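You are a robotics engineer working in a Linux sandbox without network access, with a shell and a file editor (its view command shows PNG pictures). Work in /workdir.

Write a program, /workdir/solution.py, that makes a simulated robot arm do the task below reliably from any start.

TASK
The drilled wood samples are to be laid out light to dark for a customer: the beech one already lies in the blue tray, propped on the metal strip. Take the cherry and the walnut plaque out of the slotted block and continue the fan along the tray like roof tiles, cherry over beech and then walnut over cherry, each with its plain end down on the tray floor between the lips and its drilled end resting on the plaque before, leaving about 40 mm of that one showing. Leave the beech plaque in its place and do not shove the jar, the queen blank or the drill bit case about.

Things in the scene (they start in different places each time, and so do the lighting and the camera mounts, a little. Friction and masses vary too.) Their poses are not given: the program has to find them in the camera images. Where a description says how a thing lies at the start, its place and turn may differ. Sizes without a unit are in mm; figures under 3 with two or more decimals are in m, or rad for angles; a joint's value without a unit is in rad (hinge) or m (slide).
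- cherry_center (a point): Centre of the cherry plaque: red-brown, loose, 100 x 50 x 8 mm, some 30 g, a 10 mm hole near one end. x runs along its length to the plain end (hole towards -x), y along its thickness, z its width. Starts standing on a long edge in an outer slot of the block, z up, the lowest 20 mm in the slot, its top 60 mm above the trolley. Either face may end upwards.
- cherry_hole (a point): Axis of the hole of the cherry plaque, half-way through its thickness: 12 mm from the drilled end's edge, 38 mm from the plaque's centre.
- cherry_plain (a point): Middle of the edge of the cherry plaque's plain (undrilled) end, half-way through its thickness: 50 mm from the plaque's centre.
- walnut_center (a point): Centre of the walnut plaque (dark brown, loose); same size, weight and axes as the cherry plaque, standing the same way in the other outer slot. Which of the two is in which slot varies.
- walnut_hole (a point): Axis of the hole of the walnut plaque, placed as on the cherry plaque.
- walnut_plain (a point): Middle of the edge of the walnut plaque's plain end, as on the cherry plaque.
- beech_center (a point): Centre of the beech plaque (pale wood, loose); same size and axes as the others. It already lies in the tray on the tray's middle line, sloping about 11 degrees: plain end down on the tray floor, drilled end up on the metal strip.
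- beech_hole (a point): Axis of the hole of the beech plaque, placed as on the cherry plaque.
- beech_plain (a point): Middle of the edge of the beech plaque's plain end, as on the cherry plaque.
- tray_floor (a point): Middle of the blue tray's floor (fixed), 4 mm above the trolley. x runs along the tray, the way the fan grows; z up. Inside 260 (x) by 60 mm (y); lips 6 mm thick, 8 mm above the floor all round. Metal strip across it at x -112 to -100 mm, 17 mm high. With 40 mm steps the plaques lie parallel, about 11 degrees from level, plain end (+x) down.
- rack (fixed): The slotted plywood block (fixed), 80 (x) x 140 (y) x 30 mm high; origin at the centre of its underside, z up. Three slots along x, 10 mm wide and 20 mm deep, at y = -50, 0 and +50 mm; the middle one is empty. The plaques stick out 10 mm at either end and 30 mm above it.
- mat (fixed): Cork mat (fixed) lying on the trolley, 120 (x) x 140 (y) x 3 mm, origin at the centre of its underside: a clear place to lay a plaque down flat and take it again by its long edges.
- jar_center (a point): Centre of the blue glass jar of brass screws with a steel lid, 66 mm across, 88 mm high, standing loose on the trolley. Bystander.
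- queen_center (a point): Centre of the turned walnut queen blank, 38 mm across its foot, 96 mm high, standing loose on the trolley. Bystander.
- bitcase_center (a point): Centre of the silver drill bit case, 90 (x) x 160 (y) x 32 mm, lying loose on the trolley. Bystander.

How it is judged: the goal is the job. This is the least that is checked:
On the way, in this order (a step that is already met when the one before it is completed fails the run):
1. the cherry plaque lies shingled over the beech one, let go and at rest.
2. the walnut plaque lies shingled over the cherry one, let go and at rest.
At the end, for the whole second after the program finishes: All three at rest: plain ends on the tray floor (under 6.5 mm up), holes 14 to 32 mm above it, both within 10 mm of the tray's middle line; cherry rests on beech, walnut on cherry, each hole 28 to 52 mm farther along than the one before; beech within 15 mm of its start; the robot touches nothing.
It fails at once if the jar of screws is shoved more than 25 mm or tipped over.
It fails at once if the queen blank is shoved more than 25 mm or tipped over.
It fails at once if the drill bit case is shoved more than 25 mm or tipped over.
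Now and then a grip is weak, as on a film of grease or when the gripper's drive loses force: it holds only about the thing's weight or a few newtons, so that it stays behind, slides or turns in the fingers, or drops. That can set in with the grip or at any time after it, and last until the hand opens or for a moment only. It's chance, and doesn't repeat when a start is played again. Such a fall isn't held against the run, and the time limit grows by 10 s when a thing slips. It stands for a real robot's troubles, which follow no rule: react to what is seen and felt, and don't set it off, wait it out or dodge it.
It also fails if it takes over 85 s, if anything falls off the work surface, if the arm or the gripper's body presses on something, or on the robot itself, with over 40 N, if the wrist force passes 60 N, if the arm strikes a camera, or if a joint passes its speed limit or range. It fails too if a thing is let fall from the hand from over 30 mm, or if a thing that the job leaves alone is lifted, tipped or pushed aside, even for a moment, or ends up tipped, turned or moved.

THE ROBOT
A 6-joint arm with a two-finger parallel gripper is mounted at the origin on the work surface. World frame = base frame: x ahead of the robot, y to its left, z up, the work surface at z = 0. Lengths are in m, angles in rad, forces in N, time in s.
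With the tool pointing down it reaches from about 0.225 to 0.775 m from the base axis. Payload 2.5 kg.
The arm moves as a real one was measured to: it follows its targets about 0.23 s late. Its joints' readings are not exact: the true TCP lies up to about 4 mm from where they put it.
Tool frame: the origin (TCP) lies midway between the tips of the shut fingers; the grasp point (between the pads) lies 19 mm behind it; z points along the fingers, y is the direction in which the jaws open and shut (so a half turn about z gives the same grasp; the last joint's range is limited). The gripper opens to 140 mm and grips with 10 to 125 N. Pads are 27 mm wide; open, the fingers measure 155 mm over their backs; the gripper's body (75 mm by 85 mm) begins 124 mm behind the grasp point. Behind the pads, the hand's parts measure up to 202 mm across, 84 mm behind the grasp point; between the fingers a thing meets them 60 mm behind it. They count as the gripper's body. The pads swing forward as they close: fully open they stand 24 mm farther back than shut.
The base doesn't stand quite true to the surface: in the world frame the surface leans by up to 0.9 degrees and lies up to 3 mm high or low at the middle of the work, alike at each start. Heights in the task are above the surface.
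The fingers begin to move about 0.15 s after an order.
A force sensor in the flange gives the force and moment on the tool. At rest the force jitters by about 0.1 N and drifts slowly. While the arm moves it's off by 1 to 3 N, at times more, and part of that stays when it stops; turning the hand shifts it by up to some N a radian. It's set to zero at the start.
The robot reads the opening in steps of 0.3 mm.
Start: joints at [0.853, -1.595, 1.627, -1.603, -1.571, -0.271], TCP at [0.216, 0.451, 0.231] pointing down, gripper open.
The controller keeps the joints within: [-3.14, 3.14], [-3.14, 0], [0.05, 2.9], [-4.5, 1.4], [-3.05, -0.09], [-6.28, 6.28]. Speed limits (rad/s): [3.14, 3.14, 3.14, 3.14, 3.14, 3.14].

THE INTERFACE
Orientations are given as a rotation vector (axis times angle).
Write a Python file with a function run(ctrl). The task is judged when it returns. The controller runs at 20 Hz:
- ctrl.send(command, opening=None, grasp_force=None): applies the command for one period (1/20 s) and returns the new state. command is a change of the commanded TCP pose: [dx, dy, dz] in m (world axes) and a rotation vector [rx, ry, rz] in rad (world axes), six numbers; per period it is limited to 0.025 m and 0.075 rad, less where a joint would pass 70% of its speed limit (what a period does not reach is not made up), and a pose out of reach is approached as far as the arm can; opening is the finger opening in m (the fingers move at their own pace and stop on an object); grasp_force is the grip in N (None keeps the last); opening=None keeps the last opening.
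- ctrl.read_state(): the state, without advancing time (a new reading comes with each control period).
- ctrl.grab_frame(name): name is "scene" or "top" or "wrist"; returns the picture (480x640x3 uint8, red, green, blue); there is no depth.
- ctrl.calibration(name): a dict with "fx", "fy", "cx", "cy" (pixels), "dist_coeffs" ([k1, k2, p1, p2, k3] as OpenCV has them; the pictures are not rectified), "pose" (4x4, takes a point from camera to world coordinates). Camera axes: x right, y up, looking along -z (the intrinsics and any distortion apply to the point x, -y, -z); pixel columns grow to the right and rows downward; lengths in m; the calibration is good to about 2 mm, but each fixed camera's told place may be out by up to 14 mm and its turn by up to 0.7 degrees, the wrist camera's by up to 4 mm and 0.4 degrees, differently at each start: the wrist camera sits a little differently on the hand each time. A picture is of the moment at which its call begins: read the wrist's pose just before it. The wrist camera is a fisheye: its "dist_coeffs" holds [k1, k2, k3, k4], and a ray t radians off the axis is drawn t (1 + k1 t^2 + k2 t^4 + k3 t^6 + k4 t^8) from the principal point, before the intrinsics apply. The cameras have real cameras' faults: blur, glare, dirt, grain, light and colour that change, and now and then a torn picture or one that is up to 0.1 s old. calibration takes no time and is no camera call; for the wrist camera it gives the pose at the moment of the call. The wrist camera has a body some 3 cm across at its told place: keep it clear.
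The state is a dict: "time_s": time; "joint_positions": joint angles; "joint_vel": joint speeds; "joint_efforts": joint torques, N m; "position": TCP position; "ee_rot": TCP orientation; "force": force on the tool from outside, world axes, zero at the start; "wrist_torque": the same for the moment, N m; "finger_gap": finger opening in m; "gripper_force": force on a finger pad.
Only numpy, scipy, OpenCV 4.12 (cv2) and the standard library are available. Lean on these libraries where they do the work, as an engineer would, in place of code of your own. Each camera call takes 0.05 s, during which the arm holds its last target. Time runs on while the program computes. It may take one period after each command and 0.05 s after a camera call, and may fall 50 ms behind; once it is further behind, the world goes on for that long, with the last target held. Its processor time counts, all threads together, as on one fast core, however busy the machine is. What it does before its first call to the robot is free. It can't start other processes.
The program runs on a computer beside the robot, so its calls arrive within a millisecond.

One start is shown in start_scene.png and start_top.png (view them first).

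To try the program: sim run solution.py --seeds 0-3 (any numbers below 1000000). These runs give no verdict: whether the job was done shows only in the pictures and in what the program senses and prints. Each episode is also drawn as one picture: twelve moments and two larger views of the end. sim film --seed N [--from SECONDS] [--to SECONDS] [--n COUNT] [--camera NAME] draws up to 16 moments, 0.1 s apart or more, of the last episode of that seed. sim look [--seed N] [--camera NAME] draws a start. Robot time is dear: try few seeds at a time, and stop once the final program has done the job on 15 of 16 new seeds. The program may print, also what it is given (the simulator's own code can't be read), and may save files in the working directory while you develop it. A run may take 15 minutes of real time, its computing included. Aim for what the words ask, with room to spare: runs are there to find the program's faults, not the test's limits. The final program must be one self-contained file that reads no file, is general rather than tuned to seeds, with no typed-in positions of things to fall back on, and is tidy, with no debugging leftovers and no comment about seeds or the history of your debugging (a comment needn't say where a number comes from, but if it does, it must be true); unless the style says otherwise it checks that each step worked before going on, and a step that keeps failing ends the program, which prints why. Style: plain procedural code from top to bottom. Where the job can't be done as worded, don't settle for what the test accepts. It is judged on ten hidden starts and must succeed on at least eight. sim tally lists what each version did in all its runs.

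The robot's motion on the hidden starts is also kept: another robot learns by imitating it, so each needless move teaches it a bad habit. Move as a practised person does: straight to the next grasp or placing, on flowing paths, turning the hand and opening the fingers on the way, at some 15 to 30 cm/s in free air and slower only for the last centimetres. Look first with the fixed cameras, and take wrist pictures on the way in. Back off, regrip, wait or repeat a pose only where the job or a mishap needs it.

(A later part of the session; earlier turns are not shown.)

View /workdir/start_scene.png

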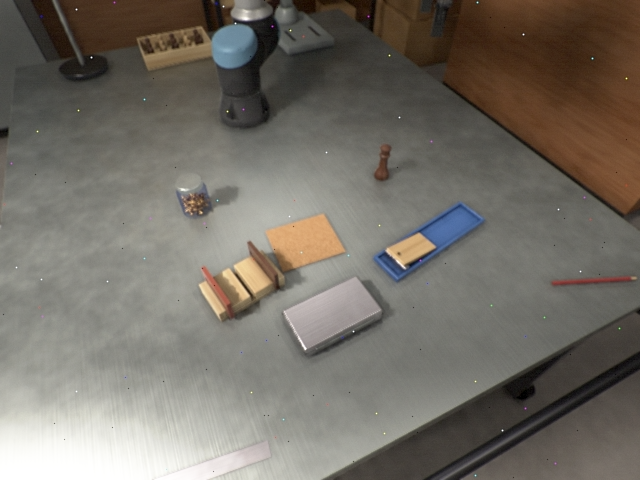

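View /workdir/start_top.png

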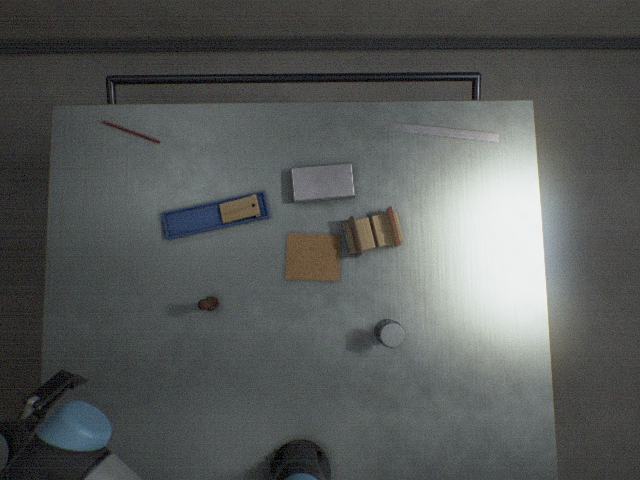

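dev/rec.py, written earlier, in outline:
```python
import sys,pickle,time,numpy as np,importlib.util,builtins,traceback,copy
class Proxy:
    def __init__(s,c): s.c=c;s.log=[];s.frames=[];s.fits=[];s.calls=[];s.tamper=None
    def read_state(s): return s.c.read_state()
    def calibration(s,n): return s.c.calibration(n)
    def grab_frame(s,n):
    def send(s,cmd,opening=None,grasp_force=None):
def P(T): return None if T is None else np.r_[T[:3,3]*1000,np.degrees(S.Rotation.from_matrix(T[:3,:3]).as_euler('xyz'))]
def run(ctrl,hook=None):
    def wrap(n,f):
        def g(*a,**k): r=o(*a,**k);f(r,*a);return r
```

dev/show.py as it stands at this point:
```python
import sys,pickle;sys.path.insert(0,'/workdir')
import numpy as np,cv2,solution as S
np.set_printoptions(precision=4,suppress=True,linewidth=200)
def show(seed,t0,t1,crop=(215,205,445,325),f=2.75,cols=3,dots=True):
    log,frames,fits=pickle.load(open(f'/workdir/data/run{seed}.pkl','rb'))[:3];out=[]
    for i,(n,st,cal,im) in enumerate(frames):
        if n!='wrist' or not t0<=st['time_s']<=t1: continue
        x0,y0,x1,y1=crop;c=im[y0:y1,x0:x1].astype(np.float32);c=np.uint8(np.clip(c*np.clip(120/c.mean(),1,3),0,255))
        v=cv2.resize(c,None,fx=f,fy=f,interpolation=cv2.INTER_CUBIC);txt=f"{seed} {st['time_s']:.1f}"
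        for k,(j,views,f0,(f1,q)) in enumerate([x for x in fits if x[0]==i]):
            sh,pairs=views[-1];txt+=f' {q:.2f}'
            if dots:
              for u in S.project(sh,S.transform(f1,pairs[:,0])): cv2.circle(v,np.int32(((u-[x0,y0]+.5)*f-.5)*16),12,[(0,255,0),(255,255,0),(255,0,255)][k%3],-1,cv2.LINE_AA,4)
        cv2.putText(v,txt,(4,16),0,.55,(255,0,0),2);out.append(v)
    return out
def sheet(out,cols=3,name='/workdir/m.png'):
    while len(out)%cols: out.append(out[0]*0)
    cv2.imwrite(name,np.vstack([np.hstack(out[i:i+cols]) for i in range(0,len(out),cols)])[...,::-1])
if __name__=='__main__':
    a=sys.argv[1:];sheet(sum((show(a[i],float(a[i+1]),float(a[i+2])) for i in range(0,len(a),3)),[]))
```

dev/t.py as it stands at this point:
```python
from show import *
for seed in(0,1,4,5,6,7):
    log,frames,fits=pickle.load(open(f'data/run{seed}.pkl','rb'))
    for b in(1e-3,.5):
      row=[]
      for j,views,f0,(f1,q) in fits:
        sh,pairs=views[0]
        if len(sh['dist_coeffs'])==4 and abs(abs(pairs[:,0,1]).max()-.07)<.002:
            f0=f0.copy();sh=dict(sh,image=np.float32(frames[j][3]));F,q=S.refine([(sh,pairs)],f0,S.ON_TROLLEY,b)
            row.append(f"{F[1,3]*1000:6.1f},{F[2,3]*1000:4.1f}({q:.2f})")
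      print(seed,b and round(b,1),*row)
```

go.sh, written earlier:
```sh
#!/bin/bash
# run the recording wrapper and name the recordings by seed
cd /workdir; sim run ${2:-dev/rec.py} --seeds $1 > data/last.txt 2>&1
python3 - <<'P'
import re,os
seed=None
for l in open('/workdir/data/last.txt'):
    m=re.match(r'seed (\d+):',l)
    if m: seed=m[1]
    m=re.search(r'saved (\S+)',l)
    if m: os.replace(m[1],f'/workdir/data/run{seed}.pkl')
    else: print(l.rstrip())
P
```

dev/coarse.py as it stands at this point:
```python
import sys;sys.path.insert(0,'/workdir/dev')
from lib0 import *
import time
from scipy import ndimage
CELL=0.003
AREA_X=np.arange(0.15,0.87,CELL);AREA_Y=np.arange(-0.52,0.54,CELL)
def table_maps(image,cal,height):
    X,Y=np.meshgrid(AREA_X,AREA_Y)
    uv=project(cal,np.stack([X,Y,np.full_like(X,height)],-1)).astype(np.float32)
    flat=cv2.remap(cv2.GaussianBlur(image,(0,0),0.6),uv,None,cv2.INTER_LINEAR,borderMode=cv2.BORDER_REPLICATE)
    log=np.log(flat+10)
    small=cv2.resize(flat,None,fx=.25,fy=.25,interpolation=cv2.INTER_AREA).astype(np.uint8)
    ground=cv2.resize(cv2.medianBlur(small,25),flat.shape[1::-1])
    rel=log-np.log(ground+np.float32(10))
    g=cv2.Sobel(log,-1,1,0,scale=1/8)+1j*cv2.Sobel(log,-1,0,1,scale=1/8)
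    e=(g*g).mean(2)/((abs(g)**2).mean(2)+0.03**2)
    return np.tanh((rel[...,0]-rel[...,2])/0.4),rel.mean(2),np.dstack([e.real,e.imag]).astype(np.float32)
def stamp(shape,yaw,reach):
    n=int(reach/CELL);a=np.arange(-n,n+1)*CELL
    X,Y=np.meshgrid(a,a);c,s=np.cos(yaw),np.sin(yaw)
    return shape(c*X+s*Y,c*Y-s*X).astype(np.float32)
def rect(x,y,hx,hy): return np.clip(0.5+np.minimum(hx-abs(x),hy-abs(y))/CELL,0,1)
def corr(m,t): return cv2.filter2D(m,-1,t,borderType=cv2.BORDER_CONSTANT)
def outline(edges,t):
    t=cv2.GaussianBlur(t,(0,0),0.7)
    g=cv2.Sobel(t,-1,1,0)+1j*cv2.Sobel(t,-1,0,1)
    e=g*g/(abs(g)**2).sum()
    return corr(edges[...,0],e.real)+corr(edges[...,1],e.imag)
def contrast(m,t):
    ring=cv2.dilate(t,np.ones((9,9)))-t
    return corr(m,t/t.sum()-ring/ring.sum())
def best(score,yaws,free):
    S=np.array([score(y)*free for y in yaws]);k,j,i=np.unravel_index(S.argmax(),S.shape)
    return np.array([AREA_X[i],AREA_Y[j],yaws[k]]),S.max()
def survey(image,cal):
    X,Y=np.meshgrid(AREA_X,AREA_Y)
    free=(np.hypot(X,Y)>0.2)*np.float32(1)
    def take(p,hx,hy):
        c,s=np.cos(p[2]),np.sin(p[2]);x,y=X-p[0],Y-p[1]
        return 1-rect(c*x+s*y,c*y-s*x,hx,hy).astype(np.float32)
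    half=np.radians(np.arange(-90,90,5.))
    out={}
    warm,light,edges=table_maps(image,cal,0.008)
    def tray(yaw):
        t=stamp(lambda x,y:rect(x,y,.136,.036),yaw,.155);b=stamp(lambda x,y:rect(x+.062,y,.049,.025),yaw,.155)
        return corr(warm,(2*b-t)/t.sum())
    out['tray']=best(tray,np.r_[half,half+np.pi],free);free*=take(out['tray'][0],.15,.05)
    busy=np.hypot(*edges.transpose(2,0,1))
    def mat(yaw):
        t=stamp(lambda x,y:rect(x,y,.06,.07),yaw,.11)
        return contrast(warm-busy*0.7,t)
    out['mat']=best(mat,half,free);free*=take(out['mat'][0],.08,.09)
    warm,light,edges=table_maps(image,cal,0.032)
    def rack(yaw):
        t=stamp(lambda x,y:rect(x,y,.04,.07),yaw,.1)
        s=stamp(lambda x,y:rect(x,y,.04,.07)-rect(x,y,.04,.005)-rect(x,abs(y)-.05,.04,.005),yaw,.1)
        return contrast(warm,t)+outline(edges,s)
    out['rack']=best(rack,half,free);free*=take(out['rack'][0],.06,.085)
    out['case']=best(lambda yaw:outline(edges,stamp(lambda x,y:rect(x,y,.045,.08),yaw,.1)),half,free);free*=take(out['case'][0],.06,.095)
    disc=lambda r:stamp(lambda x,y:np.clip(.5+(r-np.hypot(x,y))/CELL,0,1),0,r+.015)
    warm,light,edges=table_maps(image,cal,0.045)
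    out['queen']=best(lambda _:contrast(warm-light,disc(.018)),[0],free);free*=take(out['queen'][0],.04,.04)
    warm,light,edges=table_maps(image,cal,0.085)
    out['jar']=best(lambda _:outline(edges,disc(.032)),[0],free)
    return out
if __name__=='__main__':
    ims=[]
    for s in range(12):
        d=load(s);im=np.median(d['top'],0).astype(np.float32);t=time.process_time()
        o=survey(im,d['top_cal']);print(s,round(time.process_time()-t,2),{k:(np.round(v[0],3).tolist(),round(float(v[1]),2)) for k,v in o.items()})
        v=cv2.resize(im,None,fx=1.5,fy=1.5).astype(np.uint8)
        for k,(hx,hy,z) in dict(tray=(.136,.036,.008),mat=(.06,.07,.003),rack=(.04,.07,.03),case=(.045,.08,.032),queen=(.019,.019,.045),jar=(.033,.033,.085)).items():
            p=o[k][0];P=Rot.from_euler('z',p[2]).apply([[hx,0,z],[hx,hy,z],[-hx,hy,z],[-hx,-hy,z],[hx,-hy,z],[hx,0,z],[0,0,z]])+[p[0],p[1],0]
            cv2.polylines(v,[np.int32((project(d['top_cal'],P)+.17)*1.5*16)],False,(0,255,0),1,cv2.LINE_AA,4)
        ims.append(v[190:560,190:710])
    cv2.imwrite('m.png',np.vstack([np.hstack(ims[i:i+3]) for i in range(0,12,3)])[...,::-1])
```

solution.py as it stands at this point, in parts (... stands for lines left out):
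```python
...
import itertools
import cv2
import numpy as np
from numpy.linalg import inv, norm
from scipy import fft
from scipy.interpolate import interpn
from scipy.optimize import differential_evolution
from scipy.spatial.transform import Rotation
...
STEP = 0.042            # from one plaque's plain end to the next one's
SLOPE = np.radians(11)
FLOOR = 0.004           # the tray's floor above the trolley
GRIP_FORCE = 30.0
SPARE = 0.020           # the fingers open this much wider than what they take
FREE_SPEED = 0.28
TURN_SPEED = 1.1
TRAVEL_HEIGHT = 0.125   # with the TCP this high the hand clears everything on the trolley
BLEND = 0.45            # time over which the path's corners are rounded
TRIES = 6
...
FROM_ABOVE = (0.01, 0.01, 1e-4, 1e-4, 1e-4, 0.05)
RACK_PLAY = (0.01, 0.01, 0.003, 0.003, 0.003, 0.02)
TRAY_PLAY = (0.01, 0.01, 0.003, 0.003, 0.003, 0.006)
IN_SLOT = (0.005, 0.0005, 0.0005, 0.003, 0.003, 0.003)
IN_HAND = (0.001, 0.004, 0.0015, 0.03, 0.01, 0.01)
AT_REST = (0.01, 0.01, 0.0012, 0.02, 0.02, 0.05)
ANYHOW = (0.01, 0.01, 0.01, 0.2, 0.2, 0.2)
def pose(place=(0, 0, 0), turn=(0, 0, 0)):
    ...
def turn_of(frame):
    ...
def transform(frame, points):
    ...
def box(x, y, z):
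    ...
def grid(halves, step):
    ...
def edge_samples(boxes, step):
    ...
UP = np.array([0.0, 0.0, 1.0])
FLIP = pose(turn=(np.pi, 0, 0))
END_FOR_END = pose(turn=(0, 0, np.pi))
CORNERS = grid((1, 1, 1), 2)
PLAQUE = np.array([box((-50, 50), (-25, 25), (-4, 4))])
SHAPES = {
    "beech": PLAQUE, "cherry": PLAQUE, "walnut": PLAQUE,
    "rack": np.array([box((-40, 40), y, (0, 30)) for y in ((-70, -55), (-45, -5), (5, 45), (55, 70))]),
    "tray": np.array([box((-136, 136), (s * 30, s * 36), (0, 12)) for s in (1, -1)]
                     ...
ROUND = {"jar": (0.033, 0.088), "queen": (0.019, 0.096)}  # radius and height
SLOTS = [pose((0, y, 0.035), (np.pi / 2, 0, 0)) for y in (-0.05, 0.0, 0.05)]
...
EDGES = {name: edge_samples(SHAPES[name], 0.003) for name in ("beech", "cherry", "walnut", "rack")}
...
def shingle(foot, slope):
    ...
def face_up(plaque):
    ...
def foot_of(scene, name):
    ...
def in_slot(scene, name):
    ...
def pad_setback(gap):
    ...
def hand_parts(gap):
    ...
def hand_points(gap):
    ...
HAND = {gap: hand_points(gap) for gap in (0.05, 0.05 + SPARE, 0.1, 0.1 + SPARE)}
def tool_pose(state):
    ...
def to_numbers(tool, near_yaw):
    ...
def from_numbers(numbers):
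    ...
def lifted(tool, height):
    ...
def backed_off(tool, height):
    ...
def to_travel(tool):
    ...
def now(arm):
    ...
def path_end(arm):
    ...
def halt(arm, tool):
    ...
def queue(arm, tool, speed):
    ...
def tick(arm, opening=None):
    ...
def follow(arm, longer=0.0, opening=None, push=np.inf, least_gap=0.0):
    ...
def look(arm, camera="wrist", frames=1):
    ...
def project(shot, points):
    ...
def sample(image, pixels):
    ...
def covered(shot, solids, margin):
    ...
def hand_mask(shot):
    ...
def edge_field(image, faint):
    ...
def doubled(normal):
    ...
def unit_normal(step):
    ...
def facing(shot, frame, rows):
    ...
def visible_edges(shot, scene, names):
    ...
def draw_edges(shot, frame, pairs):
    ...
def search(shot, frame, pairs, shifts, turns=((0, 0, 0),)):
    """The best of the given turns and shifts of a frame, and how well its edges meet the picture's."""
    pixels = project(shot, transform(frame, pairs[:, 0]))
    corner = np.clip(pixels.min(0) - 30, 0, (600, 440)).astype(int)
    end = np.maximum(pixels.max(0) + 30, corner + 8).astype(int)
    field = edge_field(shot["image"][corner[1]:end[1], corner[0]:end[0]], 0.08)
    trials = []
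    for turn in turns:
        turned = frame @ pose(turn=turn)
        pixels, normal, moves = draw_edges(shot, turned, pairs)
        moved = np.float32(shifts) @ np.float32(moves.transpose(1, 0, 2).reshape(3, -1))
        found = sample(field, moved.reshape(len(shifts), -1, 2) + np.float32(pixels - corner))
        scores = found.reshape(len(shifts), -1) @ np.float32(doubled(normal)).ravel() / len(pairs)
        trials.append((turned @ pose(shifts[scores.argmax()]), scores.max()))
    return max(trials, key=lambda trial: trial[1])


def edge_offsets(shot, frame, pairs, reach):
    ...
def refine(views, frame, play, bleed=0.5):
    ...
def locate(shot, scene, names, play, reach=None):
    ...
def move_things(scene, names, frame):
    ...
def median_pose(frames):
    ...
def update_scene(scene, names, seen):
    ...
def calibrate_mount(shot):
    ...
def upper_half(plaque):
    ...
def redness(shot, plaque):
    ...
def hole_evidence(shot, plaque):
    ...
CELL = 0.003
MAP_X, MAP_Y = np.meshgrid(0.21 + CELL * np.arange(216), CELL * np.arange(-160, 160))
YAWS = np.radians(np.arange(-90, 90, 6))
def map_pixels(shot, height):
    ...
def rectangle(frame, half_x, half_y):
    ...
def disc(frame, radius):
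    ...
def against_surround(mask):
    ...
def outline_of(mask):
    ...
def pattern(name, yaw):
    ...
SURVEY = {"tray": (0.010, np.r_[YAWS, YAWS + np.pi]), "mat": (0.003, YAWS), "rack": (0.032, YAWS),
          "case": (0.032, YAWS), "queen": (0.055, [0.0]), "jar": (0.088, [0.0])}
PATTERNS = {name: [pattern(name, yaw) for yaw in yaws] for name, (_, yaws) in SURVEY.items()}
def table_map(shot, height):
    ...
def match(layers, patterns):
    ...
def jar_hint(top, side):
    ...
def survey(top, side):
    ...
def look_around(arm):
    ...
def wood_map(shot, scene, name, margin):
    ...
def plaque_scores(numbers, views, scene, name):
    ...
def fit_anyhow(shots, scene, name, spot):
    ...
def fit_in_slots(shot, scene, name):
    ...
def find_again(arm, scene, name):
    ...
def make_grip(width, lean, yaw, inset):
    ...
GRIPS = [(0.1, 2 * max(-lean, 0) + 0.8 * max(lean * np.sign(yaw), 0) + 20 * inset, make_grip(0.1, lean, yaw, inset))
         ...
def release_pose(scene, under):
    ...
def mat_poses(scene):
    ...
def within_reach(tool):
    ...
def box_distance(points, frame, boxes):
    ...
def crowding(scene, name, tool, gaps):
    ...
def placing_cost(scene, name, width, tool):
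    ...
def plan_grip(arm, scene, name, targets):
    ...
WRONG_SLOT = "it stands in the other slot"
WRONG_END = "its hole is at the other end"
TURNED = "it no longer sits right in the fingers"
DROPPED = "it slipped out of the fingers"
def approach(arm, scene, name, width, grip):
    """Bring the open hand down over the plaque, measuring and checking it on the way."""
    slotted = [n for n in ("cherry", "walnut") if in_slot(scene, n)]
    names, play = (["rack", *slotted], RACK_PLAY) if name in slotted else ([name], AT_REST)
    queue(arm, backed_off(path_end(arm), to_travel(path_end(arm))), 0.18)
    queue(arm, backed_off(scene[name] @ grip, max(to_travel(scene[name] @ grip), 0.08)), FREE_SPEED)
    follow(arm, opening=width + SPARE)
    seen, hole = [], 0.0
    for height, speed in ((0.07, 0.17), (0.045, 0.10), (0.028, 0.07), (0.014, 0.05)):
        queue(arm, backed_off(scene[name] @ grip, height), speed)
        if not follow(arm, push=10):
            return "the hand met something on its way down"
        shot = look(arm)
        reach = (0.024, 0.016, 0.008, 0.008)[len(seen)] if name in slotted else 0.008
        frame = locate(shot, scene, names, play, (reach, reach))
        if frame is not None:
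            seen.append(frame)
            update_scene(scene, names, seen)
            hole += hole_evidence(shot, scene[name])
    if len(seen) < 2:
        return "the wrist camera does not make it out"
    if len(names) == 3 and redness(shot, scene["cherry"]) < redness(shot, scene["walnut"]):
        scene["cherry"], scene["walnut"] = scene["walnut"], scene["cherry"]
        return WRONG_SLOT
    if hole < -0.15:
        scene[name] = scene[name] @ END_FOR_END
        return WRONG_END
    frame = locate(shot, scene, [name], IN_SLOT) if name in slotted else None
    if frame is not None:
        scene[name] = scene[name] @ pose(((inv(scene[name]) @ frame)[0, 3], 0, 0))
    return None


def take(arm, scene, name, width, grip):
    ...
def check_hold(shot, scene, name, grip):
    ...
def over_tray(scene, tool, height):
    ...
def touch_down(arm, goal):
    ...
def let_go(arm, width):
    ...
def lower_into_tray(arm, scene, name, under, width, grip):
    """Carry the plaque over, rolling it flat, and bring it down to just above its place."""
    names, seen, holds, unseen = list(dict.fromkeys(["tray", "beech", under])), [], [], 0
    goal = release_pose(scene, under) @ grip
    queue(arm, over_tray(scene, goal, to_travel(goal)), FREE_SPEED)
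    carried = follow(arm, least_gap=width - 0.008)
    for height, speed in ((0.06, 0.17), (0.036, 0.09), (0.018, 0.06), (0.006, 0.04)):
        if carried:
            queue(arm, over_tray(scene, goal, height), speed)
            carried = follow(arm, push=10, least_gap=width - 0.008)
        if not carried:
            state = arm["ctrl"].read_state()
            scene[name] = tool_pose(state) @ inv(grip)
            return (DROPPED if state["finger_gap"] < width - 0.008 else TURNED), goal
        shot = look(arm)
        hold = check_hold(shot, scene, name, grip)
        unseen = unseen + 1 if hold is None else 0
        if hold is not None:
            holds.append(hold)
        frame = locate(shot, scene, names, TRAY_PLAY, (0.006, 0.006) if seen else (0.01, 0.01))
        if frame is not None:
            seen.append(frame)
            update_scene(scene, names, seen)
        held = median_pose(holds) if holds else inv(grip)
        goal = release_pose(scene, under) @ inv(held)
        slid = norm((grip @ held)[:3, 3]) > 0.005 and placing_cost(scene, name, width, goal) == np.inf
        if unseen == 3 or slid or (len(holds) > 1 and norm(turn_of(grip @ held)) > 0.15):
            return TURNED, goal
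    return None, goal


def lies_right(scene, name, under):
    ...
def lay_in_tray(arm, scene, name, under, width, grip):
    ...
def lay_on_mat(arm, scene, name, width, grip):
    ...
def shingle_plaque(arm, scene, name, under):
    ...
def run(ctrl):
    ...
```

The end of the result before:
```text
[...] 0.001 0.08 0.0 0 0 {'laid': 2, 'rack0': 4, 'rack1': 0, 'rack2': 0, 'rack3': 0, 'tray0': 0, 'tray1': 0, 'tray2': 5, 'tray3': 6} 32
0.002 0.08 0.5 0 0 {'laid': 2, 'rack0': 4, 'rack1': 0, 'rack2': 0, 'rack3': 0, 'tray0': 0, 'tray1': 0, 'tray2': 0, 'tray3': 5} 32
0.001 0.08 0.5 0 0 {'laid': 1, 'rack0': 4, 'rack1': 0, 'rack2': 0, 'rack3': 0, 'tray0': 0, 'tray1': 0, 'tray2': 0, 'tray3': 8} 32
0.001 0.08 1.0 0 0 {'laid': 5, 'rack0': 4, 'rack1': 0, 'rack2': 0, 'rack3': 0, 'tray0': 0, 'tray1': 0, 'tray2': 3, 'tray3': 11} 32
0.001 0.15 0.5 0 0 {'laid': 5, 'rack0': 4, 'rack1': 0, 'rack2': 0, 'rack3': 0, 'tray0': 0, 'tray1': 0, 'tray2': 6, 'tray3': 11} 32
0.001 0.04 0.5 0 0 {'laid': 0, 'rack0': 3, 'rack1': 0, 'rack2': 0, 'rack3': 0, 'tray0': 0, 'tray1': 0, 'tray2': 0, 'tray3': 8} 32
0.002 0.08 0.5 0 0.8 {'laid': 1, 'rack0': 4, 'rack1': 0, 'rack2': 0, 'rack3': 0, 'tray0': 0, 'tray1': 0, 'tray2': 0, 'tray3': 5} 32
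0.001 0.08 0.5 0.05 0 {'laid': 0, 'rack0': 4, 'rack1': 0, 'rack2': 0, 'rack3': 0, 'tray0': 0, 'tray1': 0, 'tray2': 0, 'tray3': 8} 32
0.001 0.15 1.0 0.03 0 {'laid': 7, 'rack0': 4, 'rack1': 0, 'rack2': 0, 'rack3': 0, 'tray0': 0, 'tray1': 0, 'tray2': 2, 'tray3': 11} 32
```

```bash
cd /workdir; python3 - <<'E'
s=open('solution.py').read()
s=s.replace('''    """The best of the given turns and shifts of a frame, and how well its edges meet the picture's."""
''','''    """The best of the given turns and shifts of a frame, and how well its edges meet the picture's.

    Edges of a direction that has few samples count for more, and small shifts are slightly preferred.
    """
    direction = abs(pairs[:, 1] - pairs[:, 0]).argmax(1)
    weights = np.bincount(direction)[direction, None] ** -0.5
''')
s=s.replace("corner[0]:end[0]], 0.08)","corner[0]:end[0]], 0.06)")
s=s.replace('''np.float32(doubled(normal)).ravel() / len(pairs)
''','''np.float32(doubled(normal) * weights / weights.sum()).ravel()
        scores -= 0.04 * norm(shifts, axis=1) / abs(shifts).max()
''')
s=s.replace('''        frame = locate(shot, scene, names, TRAY_PLAY, (0.006, 0.006) if seen else (0.01, 0.01))
''','''        frame = locate(shot, scene, names, TRAY_PLAY, (0.01, 0.01)) if height > 0.01 else None
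''')
s=s.replace("hole += hole_evidence(shot, scene[name])","hole += len(seen) / 2 * hole_evidence(shot, scene[name])")
open('solution.py','w').write(s)
E
cat > dev/drop.py <<'E'
import sys,json;sys.path.insert(0,'/workdir/dev')
import rec,numpy as np
def hook(S,p,say):
    rng=np.random.default_rng(int(abs(p.calibration('top')['pose'][0][3])*1e7)+json.load(open('/workdir/dev/salt.json'))[0])
    lo,hi=json.load(open('/workdir/dev/salt.json'))[1:]
    done=set();st={'t':None,'op':.14};take=S.take
    def t2(arm,scene,name,width,grip):
        r=take(arm,scene,name,width,grip)
        if name not in done and not r: done.add(name);d=rng.uniform(lo,hi);st['t']=p.read_state()['time_s']+d;st['w']=width;say('WILL DROP after',round(d,2))
        return r
    S.take=t2
    def tamper(op,f):
        if op is not None: st['op']=op
        t=p.read_state()['time_s']
        if st['t'] and st['t']<=t<st['t']+.25: return st['w']+.003,f
        return st['op'],f
    p.tamper=tamper
def run(ctrl): rec.run(ctrl,hook)
E
echo '[0,0.7,3.6]' > dev/salt.json; dev/go.sh 11-14 dev/drop.py
```

```text
seed 11: stopped at 61.14 s: the program stopped with an error, or used up its computing time (61.14 s, 7.84 s of it while the program computed)
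  peaks (forces smoothed over 0.04 s; joint_speed as a share of its limit): {'wrist_N': 16.88, 'joint_speed': 0.45}
  printed:
    Traceback (most recent call last):
      File "/workdir/dev/drop.py", line 18, in run
        def run(ctrl): rec.run(ctrl,hook)
                       ~~~~~~~^^^^^^^^^^^
      File "/workdir/dev/rec.py", line 38, in run
        pickle.dump((p.log,p.frames,p.fits,p.calls),open(name,'wb'));builtins.print('saved',name)
        ~~~~~~~~~~~^^^^^^^^^^^^^^^^^^^^^^^^^^^^^^^^^^^^^^^^^^^^^^^^^
    OSError: [Errno 27] File too large
     0.52 survey mount [ 2.  -0.8 -1.6] [580.2 192.5   0. ] [ 530.7 -186.1   -0. ] [601.1 186.9   0.3]
     0.52 plan cherry (0.1, 40, array([ 0. , -0.8,  0.6]), 0, 0)
     4.47 approach [ 544.8 -186.4   -0.1] [ 544.8 -186.9    0.6] [ 545.1 -187.6    1.1] [ 545.3 -184.9   -0.2] hole 0.17 0.01 0.34 0.42
     5.57 WILL DROP after 3.34
     9.32 lower [597.1 190.4   0.1] [597.5 190.6   0.8] [597.3 190.4   1. ] hold [ 0.2  0.1 -0.8] [ 0.4  0.2 -0.8] [-0.  -0.1 -0.5] [  6.8  -1.5 -11.4]
     9.67 touch 9.5
     9.72 lower
     9.72 laid foot [27.8 -0.8 12.6] [ 0.7 12.4 -0.1]
     9.72 cherry: it slipped out of the fingers
    14.37 anyhow [588. 177.] [592.6 174.8  29.8  10.4  -3.5  75.2]
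    14.37 plan cherry (0.1, 10, array([ 0. , -1. ,  0.2]), np.float64(0.05), 0)
    15.57 approach [594.9 175.2  29.8] [593.6 169.5  29.4] [594.2 170.5  29.6] [594.2 169.8  29.2] hole 0.32 0.42 0.2 0.26 0.5
    16.72 lower
    16.72 laid foot [29.4 -0.6 28.2] [10.5 -3.7  0.5]
    16.72 cherry: it slipped out of the fingers
    20.41 anyhow [585. 174.] [598.7 181.2  34.8  10.3  25.1  82.8]
    20.41 plan cherry (0.1, 10, array([ 0. , -1. ,  0.2]), 0, 0)
    21.91 approach [599.4 186.5  33. ] [603.8 189.3  30.6] [604.5 191.   29.6] [606.5 192.2  28.8] hole 0.53 0.08 0.36 0.38 0.57
    23.06 lower
    23.06 laid foot [45.9 -6.   4. ] [ 7.9 25.4  0.4]
    23.06 cherry: it slipped out of the fingers
    26.98 anyhow [579. 168.] [594.9 178.3  22.2   6.3   2.6  77.4]
    26.98 plan cherry (0.1, 10, array([ 0. , -1. ,  0.2]), np.float64(0.51), 0)
    28.13 approach [594.6 173.5  22.4] [595.4 174.3  22. ] [594.5 174.7  22.2] [594.9 174.7  21.9] hole 0.38 0.11 0.32 0.2 0.18
    29.28 lower
    29.28 laid foot [33.5 -0.2 16.3] [6.3 2.6 1.9]
    29.28 cherry: it slipped out of the fingers
    33.17 anyhow [582. 174.] [597.  183.6  15.1   2.9  12.5  79. ]
    33.24 plan cherry (0.05, 0, array([1. , 0. , 0.2]), 0, 0)
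    35.74 approach hole 0.39 0.07 0.39 0.69 0.72
    38.84 lower [599.5 190.2   1.6] [601.6 195.8   0.7] [599.9 189.6   1.4] hold [0.2 0.3 0. ] [-0.2 -0.3  0.1] [-0.3 -0.5  0. ] [-0.1 -0.2  0. ]
    39.84 touch -1.1
    40.59 laid foot [28.4 -0.7  3.7] [-0.1 11.   0. ] hole 1.0
    40.59 cherry laid, 43 mm along from the beech
    40.59 plan walnut (0.1, 45, array([ 0. , -0.7,  0.7]), 0, 0)
    44.54 approach [ 544.5 -189.1    1.6] [ 544.4 -188.4    0.8] [ 544.7 -188.2    0.9] [ 544.8 -188.3    1.2] hole 0.07 0.27 0.14 0.32
    45.64 WILL DROP after 2.85
    49.04 lower [597.3 190.1   1.2] [597.  190.3   1.2] hold [-0.3 -0.3  0.2] -
    49.04 laid foot [70.5 -1.6 54.1] [-0.  12.4 -0. ]
    49.04 walnut: it slipped out of the fingers
    52.65 anyhow [600. 219.] [605.7 211.5  21.6   0.1  16.8  72.8]
    52.73 plan walnut (0.05, 0, array([1. , 0. , 0.2]), 0, 0)
    55.02 approach hole 0.4 0.62 0.71 0.89 1.26
    56.17 lower
    56.17 laid foot [70.3 -6.8  1.9] [-0.  16.7 -4. ]
    56.17 walnut: it slipped out of the fingers
    59.96 anyhow [591. 213.] [599.3 214.4  14.    2.7   5.   69.8]
    60.07 plan walnut None
    60.54 plan walnut None
    60.54 Stopped: there is no room for the fingers at the walnut plaque.
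seed 12: stopped at 42.23 s: the program stopped with an error, or used up its computing time (42.23 s, 6.03 s of it while the program computed)
  peaks (forces smoothed over 0.04 s; joint_speed as a share of its limit): {'wrist_N': 8.86, 'joint_speed': 0.51}
  printed:
    Traceback (most recent call last):
      File "/workdir/dev/drop.py", line 18, in run
        def run(ctrl): rec.run(ctrl,hook)
                       ~~~~~~~^^^^^^^^^^^
      File "/workdir/dev/rec.py", line 38, in run
        pickle.dump((p.log,p.frames,p.fits,p.calls),open(name,'wb'));builtins.print('saved',name)
        ~~~~~~~~~~~^^^^^^^^^^^^^^^^^^^^^^^^^^^^^^^^^^^^^^^^^^^^^^^^^
    OSError: [Errno 27] File too large
     0.52 survey mount [-2.5  1.3  1.5] [604.9 276.7   0. ] [ 520.5 -232.5   -0. ] [602.3 266.1   0.8]
     0.52 plan cherry (0.1, 45, array([ 0. , -0.7,  0.7]), 0, 0)
     4.52 approach [ 520.3 -245.     2.3] [ 520.4 -245.1    1.9] [ 520.5 -243.8    1.4] [ 520.2 -244.2    1.4] hole 0.19 0.5 0.5 0.54
     5.67 WILL DROP after 1.85
     8.02 lower
     8.02 laid foot [-174.1  -18.4  144.1] [ 24.2 -22.  -25.6]
     8.02 cherry: it slipped out of the fingers
    11.28 anyhow [591.  27.] [571.8  27.5  10.1   9.3   6.9  46.2]
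    11.28 plan cherry (0.1, 15, array([ 0. , -1. ,  0.3]), np.float64(0.33), 0)
    12.68 approach [572.   28.   10.2] [571.1  27.6  10.5] [571.1  28.7  11. ] [570.9  27.6  10.8] hole 0.64 0.5 0.29 1.26 0.84
    13.82 lower
    13.82 laid foot [-199.2  -37.     0.1] [  9.3   7.  -34.5]
    13.82 cherry: it slipped out of the fingers
    17.77 anyhow [573.   9.] [569.1  22.9  20.7  14.5  -1.1  46. ]
    17.83 plan cherry (0.1, 10, array([ 0. , -1. ,  0.2]), 0, 0)
    19.03 approach [570.6  20.9  19.8] [569.1  21.8  20.4] [569.   20.7  20.4] [569.6  20.6  20. ] hole 1.25 0.57 0.64 1.34 1.14
    20.18 lower
    20.18 laid foot [-205.4  -36.5   16.4] [ 14.4  -0.9 -34.5]
    20.18 cherry: it slipped out of the fingers
    24.36 anyhow [573.  12.] [571.   20.8  22.7  -0.    0.   45. ]
    24.36 plan cherry (0.1, 0, array([ 0., -1.,  0.]), 0, 0)
    25.51 approach [570.8  21.   22.7] [569.8  21.6  22.7] [569.4  21.6  22.5] [569.5  21.5  22.5] hole 0.68 0.53 0.74 0.67 1.49
    26.66 lower
    26.66 laid foot [-205.4  -37.6   17.9] [  0.6  -0.1 -34.7]
    26.66 cherry: it slipped out of the fingers
    29.87 anyhow [573.  12.] [570.4  20.8  28.6   8.   -6.5  43.6]
    29.87 plan cherry (0.1, 5, array([ 0. , -1. ,  0.1]), 0, 0)
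    31.07 approach [570.4  20.2  28.4] [570.4  19.   28. ] [570.   18.9  27.8] [569.3  15.9  27.4] hole 0.89 0.63 1.72 1.18 0.7
    32.22 lower
    32.22 laid foot [-208.4  -39.4   29.2] [  8.5  -6.8 -36.2]
    32.22 cherry: it slipped out of the fingers
    35.48 anyhow [573.  12.] [570.3  19.4  29.1  10.3 -11.   43.7]
    35.48 plan cherry (0.1, 5, array([ 0. , -1. ,  0.1]), 0, 0)
    36.73 approach [569.8  19.5  29.4] [568.9  17.1  28.5] [569.4  16.9  28.2] [567.5  14.6  27.6] hole 0.57 0.88 1.28 0.9 0.69
    37.93 lower
    37.93 laid foot [-211.2  -39.4   33.1] [ 10.9 -10.9 -37.3]
    37.93 cherry: it slipped out of the fingers
    41.62 anyhow [570.  27.] [566.   21.1  10.7  11.4   0.   45.2]
    41.62 Stopped: the cherry plaque is not in place after 6 tries.
seed 13: ran (43.08 s, 3.08 s of it while the program computed)
  peaks (forces smoothed over 0.04 s; joint_speed as a share of its limit): {'wrist_N': 12.28, 'joint_speed': 0.56}
  printed:
     0.57 survey mount [-0.9 -1.5  1.1] [654.6 268.1   0. ] [ 510.7 -212.1   -0. ] [646.3 253.9   0. ]
     0.57 plan cherry (0.1, 55, array([ 0. , -0.6,  0.8]), np.float64(0.49), np.float64(0.01))
     4.42 approach [ 498.3 -225.1    0.5] [ 498.8 -224.9    1.6] [ 498.8 -223.8    0.7] [ 499.  -223.7    1.2] hole 0.09 0.78 0.87 1.35
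     5.52 WILL DROP after 2.57
     8.62 lower [643.1 253.8   0.5] hold -
     8.62 laid foot [ 16.3  -2.6 101.9] [ 1.3  8.9 -1. ]
     8.62 cherry: it slipped out of the fingers
    12.85 anyhow [645. 255.] [643.4 258.2  16.8   0.    0.   74.5]
    12.97 plan cherry (0.05, 0, array([ 1. ,  0. , -0.2]), 0, 0)
    15.22 approach hole 0.16 0.24 0.2 0.36 0.23
    18.47 lower [645.  261.1   1.6] [644.9 261.2   3.3] [644.  256.9   1.4] hold [ 1.6  1.2 -0.2] [-0.   0.9  0.2] [-0.1  1.1 -0. ] [-0.1  0.8  0.2]
    18.92 touch 6.4
    20.52 lower [644.1 256.5   1.2] [644.3 256.5   1.2] [644.  256.4   0.8] hold [-0.2  1.2 -0. ] [0.  0.  0.4] [-0.1  1.1  0. ] [-0.2  1.4 -0.1]
    20.97 touch 6.7
    21.67 laid foot [28.4 -0.7  4.5] [-0.2 11.2 -0.3] hole 0.99
    21.67 cherry laid, 43 mm along from the beech
    21.67 plan walnut (0.1, 45, array([ 0. , -0.7,  0.7]), 0, 0)
    25.87 approach [ 499.1 -223.9    0.3] [ 498.9 -223.    -0.1] [ 498.9 -223.4    0.8] [ 498.8 -223.7    1. ] hole 0.52 1.45 1.61 1.85
    26.97 WILL DROP after 1.6
    29.07 lower
    29.07 laid foot [-237.6   19.   154.7] [ 42.2 -30.  -47.4]
    29.07 walnut: it slipped out of the fingers
    32.73 anyhow [573. -30.] [567.8 -26.9   7.    0.    0.    8.4]
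    32.73 plan walnut (0.1, 0, array([ 0., -1.,  0.]), np.float64(0.14), 0)
    34.52 approach [568.1 -33.3   7. ] [568.2 -33.1   7.2] [568.2 -33.5   7.1] [567.2 -26.9   6.9] hole 0.89 0.02 0.0 0.27 0.1
    38.88 lower [645.2 255.1   2.8] [645.5 257.7   2.5] [645.2 256.2  -0.3] hold [ 6.7 -0.3 -0.3] [ 6.6 -0.2 -0.5] [ 6.6 -0.1 -0.8] [5.3 0.3 6.4]
    40.08 touch -4.0
    41.08 laid foot [70.8 -1.4  3.9] [ 0.  10.8 -0.2] hole 1.34
    41.08 walnut laid, 42 mm along from the cherry
seed 14: ran (16.68 s, 2.08 s of it while the program computed)
  peaks (forces smoothed over 0.04 s; joint_speed as a share of its limit): {'wrist_N': 14.12, 'joint_speed': 0.57}
  printed:
     0.48 survey mount [ 0.3  0.2 -0.1] [627.8 293.7   0. ] [ 537.3 -207.3   -0. ] [633.3 278.8   1.1]
     0.48 plan cherry (0.1, 45, array([ 0. , -0.7,  0.7]), 0, 0)
     4.18 approach [ 537.6 -221.5    1.6] [ 537.8 -221.2   -0. ] [ 537.6 -221.     0.6] [ 537.6 -220.8    1. ] hole 0.01 0.27 0.23 0.06
     5.33 WILL DROP after 3.59
     9.13 lower [634.  277.9   0.7] [634.1 278.5   0.9] [634.1 278.6   0.7] hold [-0.2 -0.1  0.1] [ 0.1  0.1 -0.2] [ 0.2  0.1 -0.6] [ 0.2  0.1 -0.8]
     9.53 touch 9.0
     9.58 lower
     9.58 laid foot [27.5 -0.9 12. ] [ 0.  12.5 -0.1]
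     9.58 cherry: it slipped out of the fingers
    13.60 anyhow [633. 276.] [636.2 261.1  12.6  -0.    0.  103.6]
    13.72 plan cherry None
    14.78 plan cherry None
    14.78 Stopped: there is no room for the fingers at the cherry plaque.
seed 11 drawn, picture: /workdir/pics/film_34_11.png
seed 12 drawn, picture: /workdir/pics/film_34_12.png
seed 13 drawn, picture: /workdir/pics/film_34_13.png
seed 14 drawn, picture: /workdir/pics/film_34_14.png
4 run
```

```bash
cd /workdir; cat > dev/t.py <<'E'
from show import *
k=dict(crop=(235,190,425,320),f=3.3)
sheet(show(14,9,15,**k)[::3]+show(13,9,13,**k)[2::3]+show(13,14,22,**k)[::3]+show(13,29,39,**k)[2:10:1],3)
E
python3 dev/t.py; sim film --seed 12 --from 7 --to 14 --n 12 --camera wrist
```

View /workdir/m.png

View /workdir/pics/film_34_12.png

```text
picture: /workdir/pics/part_0_12.png
```

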